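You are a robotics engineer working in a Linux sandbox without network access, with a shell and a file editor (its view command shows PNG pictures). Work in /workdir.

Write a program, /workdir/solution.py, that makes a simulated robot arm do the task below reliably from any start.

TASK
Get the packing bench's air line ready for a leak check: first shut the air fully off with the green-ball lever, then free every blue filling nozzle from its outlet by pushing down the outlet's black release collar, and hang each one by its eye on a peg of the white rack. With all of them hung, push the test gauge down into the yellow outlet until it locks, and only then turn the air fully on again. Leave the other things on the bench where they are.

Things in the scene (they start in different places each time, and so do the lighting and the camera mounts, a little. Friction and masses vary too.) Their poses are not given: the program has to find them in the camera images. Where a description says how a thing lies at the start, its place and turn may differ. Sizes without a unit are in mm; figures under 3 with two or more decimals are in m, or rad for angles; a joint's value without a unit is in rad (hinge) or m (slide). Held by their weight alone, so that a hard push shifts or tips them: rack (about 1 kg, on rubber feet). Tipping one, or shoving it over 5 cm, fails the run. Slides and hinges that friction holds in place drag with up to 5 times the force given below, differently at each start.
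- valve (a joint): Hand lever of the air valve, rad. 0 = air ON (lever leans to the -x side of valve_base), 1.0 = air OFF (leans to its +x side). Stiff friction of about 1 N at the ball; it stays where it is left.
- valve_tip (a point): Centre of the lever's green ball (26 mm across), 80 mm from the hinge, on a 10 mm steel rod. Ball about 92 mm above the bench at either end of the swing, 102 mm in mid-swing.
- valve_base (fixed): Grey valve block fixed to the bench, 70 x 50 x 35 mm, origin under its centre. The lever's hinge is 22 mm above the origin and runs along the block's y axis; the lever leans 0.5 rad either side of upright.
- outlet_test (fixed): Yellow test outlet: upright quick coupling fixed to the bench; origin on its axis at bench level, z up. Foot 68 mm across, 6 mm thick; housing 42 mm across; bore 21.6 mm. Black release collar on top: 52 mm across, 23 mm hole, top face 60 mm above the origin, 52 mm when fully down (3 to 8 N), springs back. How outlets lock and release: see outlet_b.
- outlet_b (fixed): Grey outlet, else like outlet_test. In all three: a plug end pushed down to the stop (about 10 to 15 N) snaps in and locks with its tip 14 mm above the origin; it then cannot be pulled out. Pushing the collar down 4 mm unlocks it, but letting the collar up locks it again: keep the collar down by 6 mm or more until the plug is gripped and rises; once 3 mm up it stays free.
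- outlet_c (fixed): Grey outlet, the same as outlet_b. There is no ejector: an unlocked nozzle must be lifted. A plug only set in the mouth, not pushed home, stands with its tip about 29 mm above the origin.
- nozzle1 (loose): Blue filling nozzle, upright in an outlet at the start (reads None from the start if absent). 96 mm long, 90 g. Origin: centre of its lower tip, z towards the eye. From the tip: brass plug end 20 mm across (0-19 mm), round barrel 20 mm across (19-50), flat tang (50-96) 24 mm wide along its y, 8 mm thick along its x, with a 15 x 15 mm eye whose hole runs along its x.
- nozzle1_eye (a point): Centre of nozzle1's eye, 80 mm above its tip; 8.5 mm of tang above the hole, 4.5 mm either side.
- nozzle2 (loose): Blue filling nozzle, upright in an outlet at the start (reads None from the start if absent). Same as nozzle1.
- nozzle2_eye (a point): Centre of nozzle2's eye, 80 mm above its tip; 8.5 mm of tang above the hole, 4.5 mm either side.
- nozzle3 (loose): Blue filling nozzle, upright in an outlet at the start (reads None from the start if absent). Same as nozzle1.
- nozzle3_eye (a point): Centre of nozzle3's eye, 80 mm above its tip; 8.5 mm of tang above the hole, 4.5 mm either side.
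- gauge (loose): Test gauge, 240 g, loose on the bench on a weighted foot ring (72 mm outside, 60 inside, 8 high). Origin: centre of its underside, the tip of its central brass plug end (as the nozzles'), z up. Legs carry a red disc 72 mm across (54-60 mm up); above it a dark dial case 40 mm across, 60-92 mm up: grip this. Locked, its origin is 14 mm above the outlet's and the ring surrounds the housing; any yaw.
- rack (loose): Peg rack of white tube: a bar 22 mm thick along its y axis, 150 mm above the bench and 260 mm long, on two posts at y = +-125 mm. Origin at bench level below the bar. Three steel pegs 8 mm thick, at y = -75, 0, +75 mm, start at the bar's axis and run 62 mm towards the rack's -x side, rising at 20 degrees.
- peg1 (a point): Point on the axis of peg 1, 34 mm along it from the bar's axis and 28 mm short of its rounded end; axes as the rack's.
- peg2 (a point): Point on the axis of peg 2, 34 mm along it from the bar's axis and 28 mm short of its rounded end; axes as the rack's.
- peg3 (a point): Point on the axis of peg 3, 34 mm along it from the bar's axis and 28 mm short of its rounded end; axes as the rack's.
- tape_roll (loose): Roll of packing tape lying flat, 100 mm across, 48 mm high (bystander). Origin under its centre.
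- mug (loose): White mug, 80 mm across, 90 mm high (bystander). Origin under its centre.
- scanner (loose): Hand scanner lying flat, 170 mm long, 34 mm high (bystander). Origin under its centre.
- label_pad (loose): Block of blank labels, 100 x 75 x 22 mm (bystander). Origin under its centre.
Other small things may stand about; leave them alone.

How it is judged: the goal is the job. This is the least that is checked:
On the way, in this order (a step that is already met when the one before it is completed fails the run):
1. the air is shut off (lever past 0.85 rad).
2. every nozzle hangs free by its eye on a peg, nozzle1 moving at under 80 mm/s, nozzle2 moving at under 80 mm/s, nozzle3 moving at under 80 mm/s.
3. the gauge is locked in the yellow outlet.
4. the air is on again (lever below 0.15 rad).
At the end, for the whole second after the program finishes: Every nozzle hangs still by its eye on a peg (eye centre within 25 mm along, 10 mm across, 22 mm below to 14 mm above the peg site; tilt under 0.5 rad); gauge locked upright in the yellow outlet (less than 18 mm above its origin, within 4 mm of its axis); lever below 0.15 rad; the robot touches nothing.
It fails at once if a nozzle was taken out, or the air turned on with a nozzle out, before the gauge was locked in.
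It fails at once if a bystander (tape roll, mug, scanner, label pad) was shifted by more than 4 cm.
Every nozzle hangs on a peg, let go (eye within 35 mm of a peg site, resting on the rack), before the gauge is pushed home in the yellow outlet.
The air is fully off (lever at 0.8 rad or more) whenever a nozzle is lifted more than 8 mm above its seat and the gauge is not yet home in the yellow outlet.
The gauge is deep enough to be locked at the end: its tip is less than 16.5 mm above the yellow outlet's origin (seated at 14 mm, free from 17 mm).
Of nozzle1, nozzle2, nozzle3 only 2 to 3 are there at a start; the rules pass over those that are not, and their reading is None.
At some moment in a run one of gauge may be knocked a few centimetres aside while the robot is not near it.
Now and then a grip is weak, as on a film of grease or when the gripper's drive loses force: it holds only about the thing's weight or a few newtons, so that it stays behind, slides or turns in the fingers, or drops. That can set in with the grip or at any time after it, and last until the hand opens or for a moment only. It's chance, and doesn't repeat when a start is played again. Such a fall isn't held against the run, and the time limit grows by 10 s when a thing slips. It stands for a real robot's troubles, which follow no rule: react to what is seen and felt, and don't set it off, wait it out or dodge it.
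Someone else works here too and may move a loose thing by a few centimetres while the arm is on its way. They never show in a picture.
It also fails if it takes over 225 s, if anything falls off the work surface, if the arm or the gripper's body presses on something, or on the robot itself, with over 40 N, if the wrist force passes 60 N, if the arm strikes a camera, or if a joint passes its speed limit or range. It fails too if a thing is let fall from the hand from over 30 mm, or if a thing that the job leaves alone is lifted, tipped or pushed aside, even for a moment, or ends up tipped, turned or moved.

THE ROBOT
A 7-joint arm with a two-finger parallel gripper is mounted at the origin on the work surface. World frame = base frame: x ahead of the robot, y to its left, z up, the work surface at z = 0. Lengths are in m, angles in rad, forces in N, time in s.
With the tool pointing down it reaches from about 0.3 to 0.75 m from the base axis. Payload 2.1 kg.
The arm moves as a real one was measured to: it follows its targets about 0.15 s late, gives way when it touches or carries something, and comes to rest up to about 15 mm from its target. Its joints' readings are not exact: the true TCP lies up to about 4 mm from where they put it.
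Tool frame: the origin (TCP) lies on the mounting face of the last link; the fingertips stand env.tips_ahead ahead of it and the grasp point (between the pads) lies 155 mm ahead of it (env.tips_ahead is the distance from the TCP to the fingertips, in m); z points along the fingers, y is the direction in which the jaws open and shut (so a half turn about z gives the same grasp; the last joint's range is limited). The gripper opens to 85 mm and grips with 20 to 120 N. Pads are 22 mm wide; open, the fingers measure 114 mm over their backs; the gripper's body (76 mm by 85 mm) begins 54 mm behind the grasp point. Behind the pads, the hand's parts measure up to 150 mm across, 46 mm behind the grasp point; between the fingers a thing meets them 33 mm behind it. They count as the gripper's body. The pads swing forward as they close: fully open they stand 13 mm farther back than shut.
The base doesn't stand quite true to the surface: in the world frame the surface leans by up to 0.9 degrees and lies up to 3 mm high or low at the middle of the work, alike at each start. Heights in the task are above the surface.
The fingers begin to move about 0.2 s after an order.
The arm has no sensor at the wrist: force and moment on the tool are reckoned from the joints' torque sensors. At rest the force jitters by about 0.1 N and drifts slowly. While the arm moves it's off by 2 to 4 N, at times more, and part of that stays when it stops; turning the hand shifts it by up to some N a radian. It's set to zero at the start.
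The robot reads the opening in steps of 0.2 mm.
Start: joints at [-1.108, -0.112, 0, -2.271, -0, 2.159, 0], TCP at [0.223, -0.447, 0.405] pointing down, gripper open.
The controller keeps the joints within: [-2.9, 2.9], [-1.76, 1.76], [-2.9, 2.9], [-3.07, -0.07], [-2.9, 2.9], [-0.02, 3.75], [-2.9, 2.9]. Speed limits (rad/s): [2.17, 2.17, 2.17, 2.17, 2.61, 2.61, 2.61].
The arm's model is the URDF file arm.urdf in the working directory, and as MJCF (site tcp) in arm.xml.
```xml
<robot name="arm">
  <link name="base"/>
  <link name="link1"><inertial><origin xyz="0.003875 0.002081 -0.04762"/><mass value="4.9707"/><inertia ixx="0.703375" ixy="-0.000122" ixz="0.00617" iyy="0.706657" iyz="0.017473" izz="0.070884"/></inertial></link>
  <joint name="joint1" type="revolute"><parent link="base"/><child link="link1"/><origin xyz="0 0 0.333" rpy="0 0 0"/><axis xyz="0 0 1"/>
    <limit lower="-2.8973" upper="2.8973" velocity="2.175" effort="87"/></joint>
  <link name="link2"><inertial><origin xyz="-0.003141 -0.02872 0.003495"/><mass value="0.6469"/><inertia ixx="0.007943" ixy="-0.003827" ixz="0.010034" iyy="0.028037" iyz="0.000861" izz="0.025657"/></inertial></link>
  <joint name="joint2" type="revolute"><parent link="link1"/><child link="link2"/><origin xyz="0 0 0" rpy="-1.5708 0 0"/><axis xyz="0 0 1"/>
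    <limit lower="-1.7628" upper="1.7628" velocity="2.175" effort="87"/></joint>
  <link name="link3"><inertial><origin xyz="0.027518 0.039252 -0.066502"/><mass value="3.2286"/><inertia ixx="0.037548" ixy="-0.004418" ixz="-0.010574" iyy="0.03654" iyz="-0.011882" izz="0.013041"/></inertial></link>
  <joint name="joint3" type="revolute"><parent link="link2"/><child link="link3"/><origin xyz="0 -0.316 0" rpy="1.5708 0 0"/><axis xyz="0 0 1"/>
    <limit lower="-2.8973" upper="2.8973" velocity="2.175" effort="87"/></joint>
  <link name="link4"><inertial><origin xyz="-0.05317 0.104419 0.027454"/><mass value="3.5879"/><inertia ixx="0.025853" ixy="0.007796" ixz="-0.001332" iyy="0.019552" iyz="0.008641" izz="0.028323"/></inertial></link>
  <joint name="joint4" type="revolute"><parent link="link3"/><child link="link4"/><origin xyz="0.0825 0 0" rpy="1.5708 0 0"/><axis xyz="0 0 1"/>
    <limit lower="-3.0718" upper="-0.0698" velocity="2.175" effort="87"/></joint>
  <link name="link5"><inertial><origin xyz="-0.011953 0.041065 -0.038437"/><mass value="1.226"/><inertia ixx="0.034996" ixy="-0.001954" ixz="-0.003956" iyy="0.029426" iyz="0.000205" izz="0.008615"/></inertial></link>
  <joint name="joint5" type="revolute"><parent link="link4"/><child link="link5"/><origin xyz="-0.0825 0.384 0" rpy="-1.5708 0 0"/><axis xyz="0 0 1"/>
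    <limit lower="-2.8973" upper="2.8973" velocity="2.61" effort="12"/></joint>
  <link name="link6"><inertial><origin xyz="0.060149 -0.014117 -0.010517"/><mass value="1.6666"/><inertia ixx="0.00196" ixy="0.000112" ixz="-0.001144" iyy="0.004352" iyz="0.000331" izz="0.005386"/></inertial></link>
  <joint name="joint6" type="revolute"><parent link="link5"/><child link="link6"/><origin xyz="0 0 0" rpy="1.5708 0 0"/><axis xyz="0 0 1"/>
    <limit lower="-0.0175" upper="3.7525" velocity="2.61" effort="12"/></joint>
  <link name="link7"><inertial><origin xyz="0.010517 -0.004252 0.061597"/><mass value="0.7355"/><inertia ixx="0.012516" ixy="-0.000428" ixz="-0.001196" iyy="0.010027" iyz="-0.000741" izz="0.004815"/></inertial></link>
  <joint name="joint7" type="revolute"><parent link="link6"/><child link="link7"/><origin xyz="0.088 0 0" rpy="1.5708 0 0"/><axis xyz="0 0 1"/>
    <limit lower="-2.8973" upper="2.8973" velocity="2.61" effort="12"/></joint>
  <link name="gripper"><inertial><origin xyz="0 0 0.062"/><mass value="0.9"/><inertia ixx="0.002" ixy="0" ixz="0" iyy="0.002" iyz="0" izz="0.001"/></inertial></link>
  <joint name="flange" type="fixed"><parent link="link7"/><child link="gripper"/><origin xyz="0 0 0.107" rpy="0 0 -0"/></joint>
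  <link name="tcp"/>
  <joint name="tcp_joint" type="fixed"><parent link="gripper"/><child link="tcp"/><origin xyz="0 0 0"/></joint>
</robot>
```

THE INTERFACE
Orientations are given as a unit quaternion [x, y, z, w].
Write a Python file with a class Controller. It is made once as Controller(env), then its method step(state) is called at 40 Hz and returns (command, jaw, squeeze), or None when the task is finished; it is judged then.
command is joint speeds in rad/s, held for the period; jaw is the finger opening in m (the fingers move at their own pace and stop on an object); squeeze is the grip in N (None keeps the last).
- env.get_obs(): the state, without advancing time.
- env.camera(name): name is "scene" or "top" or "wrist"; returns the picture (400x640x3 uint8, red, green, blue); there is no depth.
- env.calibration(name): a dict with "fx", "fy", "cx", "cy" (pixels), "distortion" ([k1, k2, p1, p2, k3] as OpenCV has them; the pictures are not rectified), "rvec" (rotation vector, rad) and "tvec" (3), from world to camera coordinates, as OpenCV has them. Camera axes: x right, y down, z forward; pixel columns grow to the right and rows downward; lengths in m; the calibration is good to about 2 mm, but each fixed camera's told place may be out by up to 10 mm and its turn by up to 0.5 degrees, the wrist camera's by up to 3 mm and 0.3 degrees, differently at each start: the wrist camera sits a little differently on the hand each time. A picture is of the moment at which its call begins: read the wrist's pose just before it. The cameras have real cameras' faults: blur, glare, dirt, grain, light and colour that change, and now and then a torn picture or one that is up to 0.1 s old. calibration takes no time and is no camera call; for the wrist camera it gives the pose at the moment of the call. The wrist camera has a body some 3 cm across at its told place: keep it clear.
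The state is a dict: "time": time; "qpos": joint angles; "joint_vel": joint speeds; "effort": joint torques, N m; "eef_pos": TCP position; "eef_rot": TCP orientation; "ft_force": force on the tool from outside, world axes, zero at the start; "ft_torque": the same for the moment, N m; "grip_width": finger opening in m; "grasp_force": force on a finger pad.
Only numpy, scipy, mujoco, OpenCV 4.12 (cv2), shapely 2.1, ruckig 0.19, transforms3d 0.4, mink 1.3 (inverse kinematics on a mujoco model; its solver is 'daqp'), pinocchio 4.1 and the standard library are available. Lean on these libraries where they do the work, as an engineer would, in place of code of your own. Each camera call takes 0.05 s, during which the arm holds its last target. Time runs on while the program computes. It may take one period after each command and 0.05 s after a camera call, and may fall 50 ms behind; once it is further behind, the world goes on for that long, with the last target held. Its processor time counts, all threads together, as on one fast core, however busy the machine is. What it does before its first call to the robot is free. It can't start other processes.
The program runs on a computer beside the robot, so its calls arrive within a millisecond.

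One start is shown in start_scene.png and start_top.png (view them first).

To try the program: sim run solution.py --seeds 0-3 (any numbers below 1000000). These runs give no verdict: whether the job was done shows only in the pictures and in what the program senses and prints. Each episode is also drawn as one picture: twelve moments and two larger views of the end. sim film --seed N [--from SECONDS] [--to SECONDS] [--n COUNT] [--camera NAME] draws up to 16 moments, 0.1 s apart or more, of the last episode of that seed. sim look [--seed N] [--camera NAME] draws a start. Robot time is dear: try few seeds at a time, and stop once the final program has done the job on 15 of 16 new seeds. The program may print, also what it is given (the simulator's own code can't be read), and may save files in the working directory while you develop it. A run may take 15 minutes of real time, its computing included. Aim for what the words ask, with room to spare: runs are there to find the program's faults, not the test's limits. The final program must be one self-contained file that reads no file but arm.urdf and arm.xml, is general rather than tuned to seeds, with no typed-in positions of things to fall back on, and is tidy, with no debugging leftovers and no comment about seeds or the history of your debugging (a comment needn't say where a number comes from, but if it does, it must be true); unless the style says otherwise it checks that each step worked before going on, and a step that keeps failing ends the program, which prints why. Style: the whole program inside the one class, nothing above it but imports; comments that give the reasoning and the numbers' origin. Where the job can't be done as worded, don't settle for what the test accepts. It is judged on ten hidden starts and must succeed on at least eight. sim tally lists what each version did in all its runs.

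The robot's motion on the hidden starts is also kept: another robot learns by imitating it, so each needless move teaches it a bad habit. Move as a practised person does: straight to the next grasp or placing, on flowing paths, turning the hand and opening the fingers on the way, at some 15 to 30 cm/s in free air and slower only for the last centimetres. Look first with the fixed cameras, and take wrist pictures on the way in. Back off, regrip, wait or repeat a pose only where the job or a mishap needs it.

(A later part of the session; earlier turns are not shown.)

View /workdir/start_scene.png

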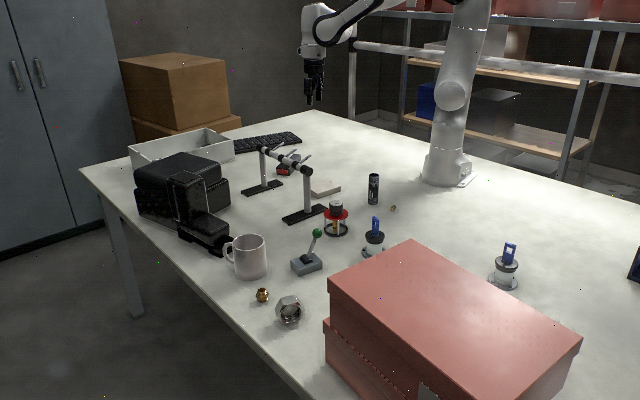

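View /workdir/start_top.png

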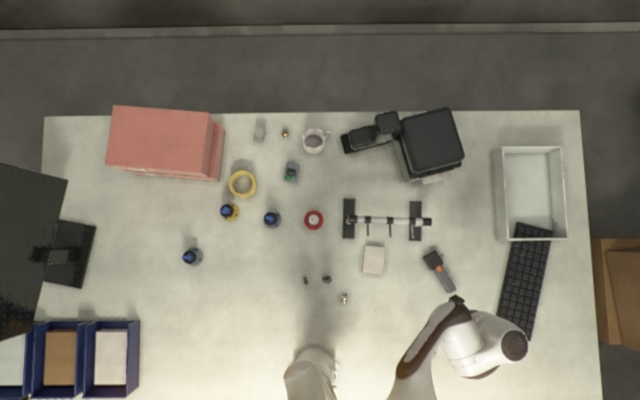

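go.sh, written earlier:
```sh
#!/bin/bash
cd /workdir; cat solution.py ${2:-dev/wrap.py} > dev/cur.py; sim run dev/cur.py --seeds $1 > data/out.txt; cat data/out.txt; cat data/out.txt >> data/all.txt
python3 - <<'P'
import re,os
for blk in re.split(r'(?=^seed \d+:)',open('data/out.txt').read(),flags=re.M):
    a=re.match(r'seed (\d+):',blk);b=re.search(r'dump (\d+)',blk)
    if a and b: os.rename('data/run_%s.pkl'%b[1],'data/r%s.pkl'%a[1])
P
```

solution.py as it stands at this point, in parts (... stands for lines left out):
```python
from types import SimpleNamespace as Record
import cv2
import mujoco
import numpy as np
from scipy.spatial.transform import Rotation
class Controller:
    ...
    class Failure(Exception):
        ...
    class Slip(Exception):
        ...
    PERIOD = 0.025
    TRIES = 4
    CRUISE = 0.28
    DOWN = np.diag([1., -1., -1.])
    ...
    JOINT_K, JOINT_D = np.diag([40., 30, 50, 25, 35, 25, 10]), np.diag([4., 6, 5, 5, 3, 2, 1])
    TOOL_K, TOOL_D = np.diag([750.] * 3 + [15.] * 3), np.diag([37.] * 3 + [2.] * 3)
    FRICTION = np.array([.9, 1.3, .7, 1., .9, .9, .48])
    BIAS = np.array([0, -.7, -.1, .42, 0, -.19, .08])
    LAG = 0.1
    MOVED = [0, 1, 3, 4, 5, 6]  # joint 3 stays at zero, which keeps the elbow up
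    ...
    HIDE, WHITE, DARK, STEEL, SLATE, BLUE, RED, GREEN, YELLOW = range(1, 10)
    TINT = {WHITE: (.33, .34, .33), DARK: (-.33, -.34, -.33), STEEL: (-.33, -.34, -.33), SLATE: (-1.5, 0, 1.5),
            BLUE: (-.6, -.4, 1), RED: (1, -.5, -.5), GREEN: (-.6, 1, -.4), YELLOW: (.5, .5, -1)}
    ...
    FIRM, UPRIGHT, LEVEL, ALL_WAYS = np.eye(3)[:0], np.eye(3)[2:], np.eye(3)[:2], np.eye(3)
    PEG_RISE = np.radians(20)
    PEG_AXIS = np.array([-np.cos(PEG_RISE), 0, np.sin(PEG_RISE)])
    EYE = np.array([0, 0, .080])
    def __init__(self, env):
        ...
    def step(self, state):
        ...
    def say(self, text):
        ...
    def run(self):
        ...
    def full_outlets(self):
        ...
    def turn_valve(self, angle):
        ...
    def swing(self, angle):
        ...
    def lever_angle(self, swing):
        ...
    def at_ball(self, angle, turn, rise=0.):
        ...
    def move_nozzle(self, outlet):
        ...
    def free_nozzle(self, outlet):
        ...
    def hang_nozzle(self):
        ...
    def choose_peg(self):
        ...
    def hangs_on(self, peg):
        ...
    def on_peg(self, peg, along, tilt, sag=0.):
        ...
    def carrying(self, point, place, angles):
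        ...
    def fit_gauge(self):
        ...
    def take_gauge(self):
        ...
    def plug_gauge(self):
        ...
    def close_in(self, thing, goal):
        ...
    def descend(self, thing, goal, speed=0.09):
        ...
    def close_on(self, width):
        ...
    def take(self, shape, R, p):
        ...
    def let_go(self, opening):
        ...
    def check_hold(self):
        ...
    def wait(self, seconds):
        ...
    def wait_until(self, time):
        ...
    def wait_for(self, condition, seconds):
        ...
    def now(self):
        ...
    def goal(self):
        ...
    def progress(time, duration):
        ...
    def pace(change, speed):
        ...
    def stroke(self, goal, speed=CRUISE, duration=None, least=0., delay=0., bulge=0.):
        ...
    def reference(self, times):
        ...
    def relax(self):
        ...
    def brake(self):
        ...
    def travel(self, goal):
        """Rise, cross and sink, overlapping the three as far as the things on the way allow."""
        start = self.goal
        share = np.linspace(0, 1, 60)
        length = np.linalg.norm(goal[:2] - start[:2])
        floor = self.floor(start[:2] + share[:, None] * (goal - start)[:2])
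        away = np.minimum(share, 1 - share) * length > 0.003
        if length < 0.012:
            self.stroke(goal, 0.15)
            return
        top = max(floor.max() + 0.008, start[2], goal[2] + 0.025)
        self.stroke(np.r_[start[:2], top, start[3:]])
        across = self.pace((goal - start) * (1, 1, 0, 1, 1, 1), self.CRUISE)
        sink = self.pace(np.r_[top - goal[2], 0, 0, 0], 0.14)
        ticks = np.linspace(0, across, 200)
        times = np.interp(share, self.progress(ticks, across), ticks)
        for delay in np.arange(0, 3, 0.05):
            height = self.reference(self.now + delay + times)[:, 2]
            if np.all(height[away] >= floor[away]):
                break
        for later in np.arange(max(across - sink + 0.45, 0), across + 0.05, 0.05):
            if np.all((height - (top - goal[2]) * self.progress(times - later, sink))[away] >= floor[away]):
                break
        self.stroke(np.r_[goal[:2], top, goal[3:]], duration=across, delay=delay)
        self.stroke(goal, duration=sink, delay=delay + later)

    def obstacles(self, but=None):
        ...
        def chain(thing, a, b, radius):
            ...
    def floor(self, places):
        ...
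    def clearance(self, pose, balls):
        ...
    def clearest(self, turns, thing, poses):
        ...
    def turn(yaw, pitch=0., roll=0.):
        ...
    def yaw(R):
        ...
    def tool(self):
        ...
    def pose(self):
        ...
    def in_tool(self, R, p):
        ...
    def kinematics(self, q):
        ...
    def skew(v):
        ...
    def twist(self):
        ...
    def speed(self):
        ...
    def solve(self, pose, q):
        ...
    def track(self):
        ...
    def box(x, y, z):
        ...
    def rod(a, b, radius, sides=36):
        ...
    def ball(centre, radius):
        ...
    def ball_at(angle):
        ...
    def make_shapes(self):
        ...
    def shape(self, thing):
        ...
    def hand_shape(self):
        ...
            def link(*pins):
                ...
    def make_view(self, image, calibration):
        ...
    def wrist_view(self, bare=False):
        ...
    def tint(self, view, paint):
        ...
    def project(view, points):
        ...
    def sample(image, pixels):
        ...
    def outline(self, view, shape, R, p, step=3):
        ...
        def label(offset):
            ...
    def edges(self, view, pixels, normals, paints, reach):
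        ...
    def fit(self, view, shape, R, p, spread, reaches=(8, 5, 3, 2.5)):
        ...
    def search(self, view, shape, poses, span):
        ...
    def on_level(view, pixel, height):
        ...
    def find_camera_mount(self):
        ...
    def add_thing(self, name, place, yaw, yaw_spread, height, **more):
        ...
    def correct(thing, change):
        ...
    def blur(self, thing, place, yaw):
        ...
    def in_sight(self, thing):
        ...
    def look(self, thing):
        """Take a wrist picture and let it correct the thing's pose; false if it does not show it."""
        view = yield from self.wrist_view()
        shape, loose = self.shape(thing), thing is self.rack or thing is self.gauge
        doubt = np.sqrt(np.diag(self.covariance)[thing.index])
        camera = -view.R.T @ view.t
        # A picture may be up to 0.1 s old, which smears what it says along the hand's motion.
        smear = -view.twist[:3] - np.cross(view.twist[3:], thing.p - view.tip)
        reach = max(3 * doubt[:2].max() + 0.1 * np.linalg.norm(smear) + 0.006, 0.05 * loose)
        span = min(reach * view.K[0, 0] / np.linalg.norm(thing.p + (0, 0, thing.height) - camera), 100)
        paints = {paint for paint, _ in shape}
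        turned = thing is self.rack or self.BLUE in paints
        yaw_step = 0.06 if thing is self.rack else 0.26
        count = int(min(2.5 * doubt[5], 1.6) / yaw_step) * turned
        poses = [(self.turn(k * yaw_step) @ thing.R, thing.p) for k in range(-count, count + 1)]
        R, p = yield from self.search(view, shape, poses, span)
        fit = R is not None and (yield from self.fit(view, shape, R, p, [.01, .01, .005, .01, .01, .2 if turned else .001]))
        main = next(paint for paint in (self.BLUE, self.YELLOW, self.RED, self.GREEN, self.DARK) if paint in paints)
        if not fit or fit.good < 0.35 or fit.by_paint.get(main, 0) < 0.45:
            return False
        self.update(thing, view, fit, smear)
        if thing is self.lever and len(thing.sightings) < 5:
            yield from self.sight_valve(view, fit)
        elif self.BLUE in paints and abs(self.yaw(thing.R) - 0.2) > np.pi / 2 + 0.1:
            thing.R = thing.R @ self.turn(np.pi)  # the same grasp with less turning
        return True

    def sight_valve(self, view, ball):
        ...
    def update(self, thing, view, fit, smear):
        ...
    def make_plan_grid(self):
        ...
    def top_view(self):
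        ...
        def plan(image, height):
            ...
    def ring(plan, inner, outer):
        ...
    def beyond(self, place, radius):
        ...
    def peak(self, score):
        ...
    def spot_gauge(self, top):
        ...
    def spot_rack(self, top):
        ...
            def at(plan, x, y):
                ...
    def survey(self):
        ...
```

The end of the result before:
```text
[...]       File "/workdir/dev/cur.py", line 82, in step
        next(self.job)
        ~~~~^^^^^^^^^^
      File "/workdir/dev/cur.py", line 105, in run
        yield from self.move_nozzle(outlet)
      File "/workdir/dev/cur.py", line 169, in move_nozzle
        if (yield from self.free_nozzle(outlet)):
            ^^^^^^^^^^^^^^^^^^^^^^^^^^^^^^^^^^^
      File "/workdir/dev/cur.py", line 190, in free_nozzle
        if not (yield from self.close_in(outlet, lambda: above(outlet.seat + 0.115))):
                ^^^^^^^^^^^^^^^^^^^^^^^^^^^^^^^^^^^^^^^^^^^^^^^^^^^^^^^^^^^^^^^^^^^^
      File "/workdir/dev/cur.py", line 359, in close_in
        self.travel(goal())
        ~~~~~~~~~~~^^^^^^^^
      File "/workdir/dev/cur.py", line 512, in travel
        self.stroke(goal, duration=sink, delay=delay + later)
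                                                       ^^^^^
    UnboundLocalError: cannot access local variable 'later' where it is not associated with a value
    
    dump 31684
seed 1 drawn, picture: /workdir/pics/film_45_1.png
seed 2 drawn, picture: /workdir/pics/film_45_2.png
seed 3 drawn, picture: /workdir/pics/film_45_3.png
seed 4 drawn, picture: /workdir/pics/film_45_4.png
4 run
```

```bash
cd /workdir; python3 - <<'E'
s=open('solution.py').read()
s=s.replace("sink = self.pace(np.r_[top - goal[2], 0, 0, 0], 0.14)","sink = max(self.pace(np.r_[top - goal[2], 0, 0, 0], 0.14), 0.9)")
s=s.replace("""        if not fit or fit.good < 0.35 or fit.by_paint.get(main, 0) < 0.45:
""","""        if not fit or fit.good < 0.35 or fit.by_paint.get(main, 0) < 0.45:
            if loose:
                self.blur(thing, 0.01, 0.06)
""")
open('solution.py','w').write(s)
E
wc solution.py; dev/go.sh 1
```

```text
 1157  7350 60769 solution.py
seed 1: ran (42.33 s, 0.68 s of it while the program computed)
  peaks (forces smoothed over 0.04 s; joint_speed as a share of its limit): {'wrist_N': 25.62, 'joint_speed': 0.66}; upsets: ['gauge knocked at 35.7 s']
  printed:
      0.1 s  2 nozzles seen
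      4.1 s  grip 24.2 mm 28 N
      6.0 s  air off, lever at 1.00 rad
      8.8 s  collar down 6.3 mm, 13.4 N
      9.2 s  grip 23.7 mm 38 N
      9.9 s  hold [ -1.1   0.6 132. ] [-1.1  0.6  0.6] 0.66
     12.4 s  hold [ -0.9   0.8 132.1] [0.2 0.2 0.1] 0.66
     14.8 s  hold [ -0.8   0.8 132.3] [0.1 0.  0.2] 0.68
     15.6 s  nozzle hung
     19.6 s  collar down 6.7 mm, 12.3 N
     19.9 s  grip 24.8 mm 25 N
     20.7 s  hold [-1.000e-01  5.000e-01  1.317e+02] [-0.1  0.5  0.3] 0.57
     23.5 s  hold [  0.2   0.8 132.5] [0.3 0.2 0.7] 0.68
     25.8 s  hold [  0.    0.2 133.5] [-0.2 -0.6  1. ] 0.42
     26.7 s  nozzle hung
     28.9 s  grip 38.2 mm 61 N
     29.4 s  hold [  1.4   0.6 240.9] [1.1 0.6 0.6] 0.99
     31.8 s  hold [  1.3   0.5 239.4] [-0.1 -0.  -1.5] 0.98
     34.1 s  gauge at 16.6 mm, 24.0 N
     34.2 s  hold [  1.4   0.6 239.9] [0.  0.1 0.5] 0.96
     37.4 s  grip 24.2 mm 28 N
     40.0 s  air on, lever at 0.02 rad
     40.5 s  done
    dump 3505
seed 1 drawn, picture: /workdir/pics/film_46_1.png
1 run
```

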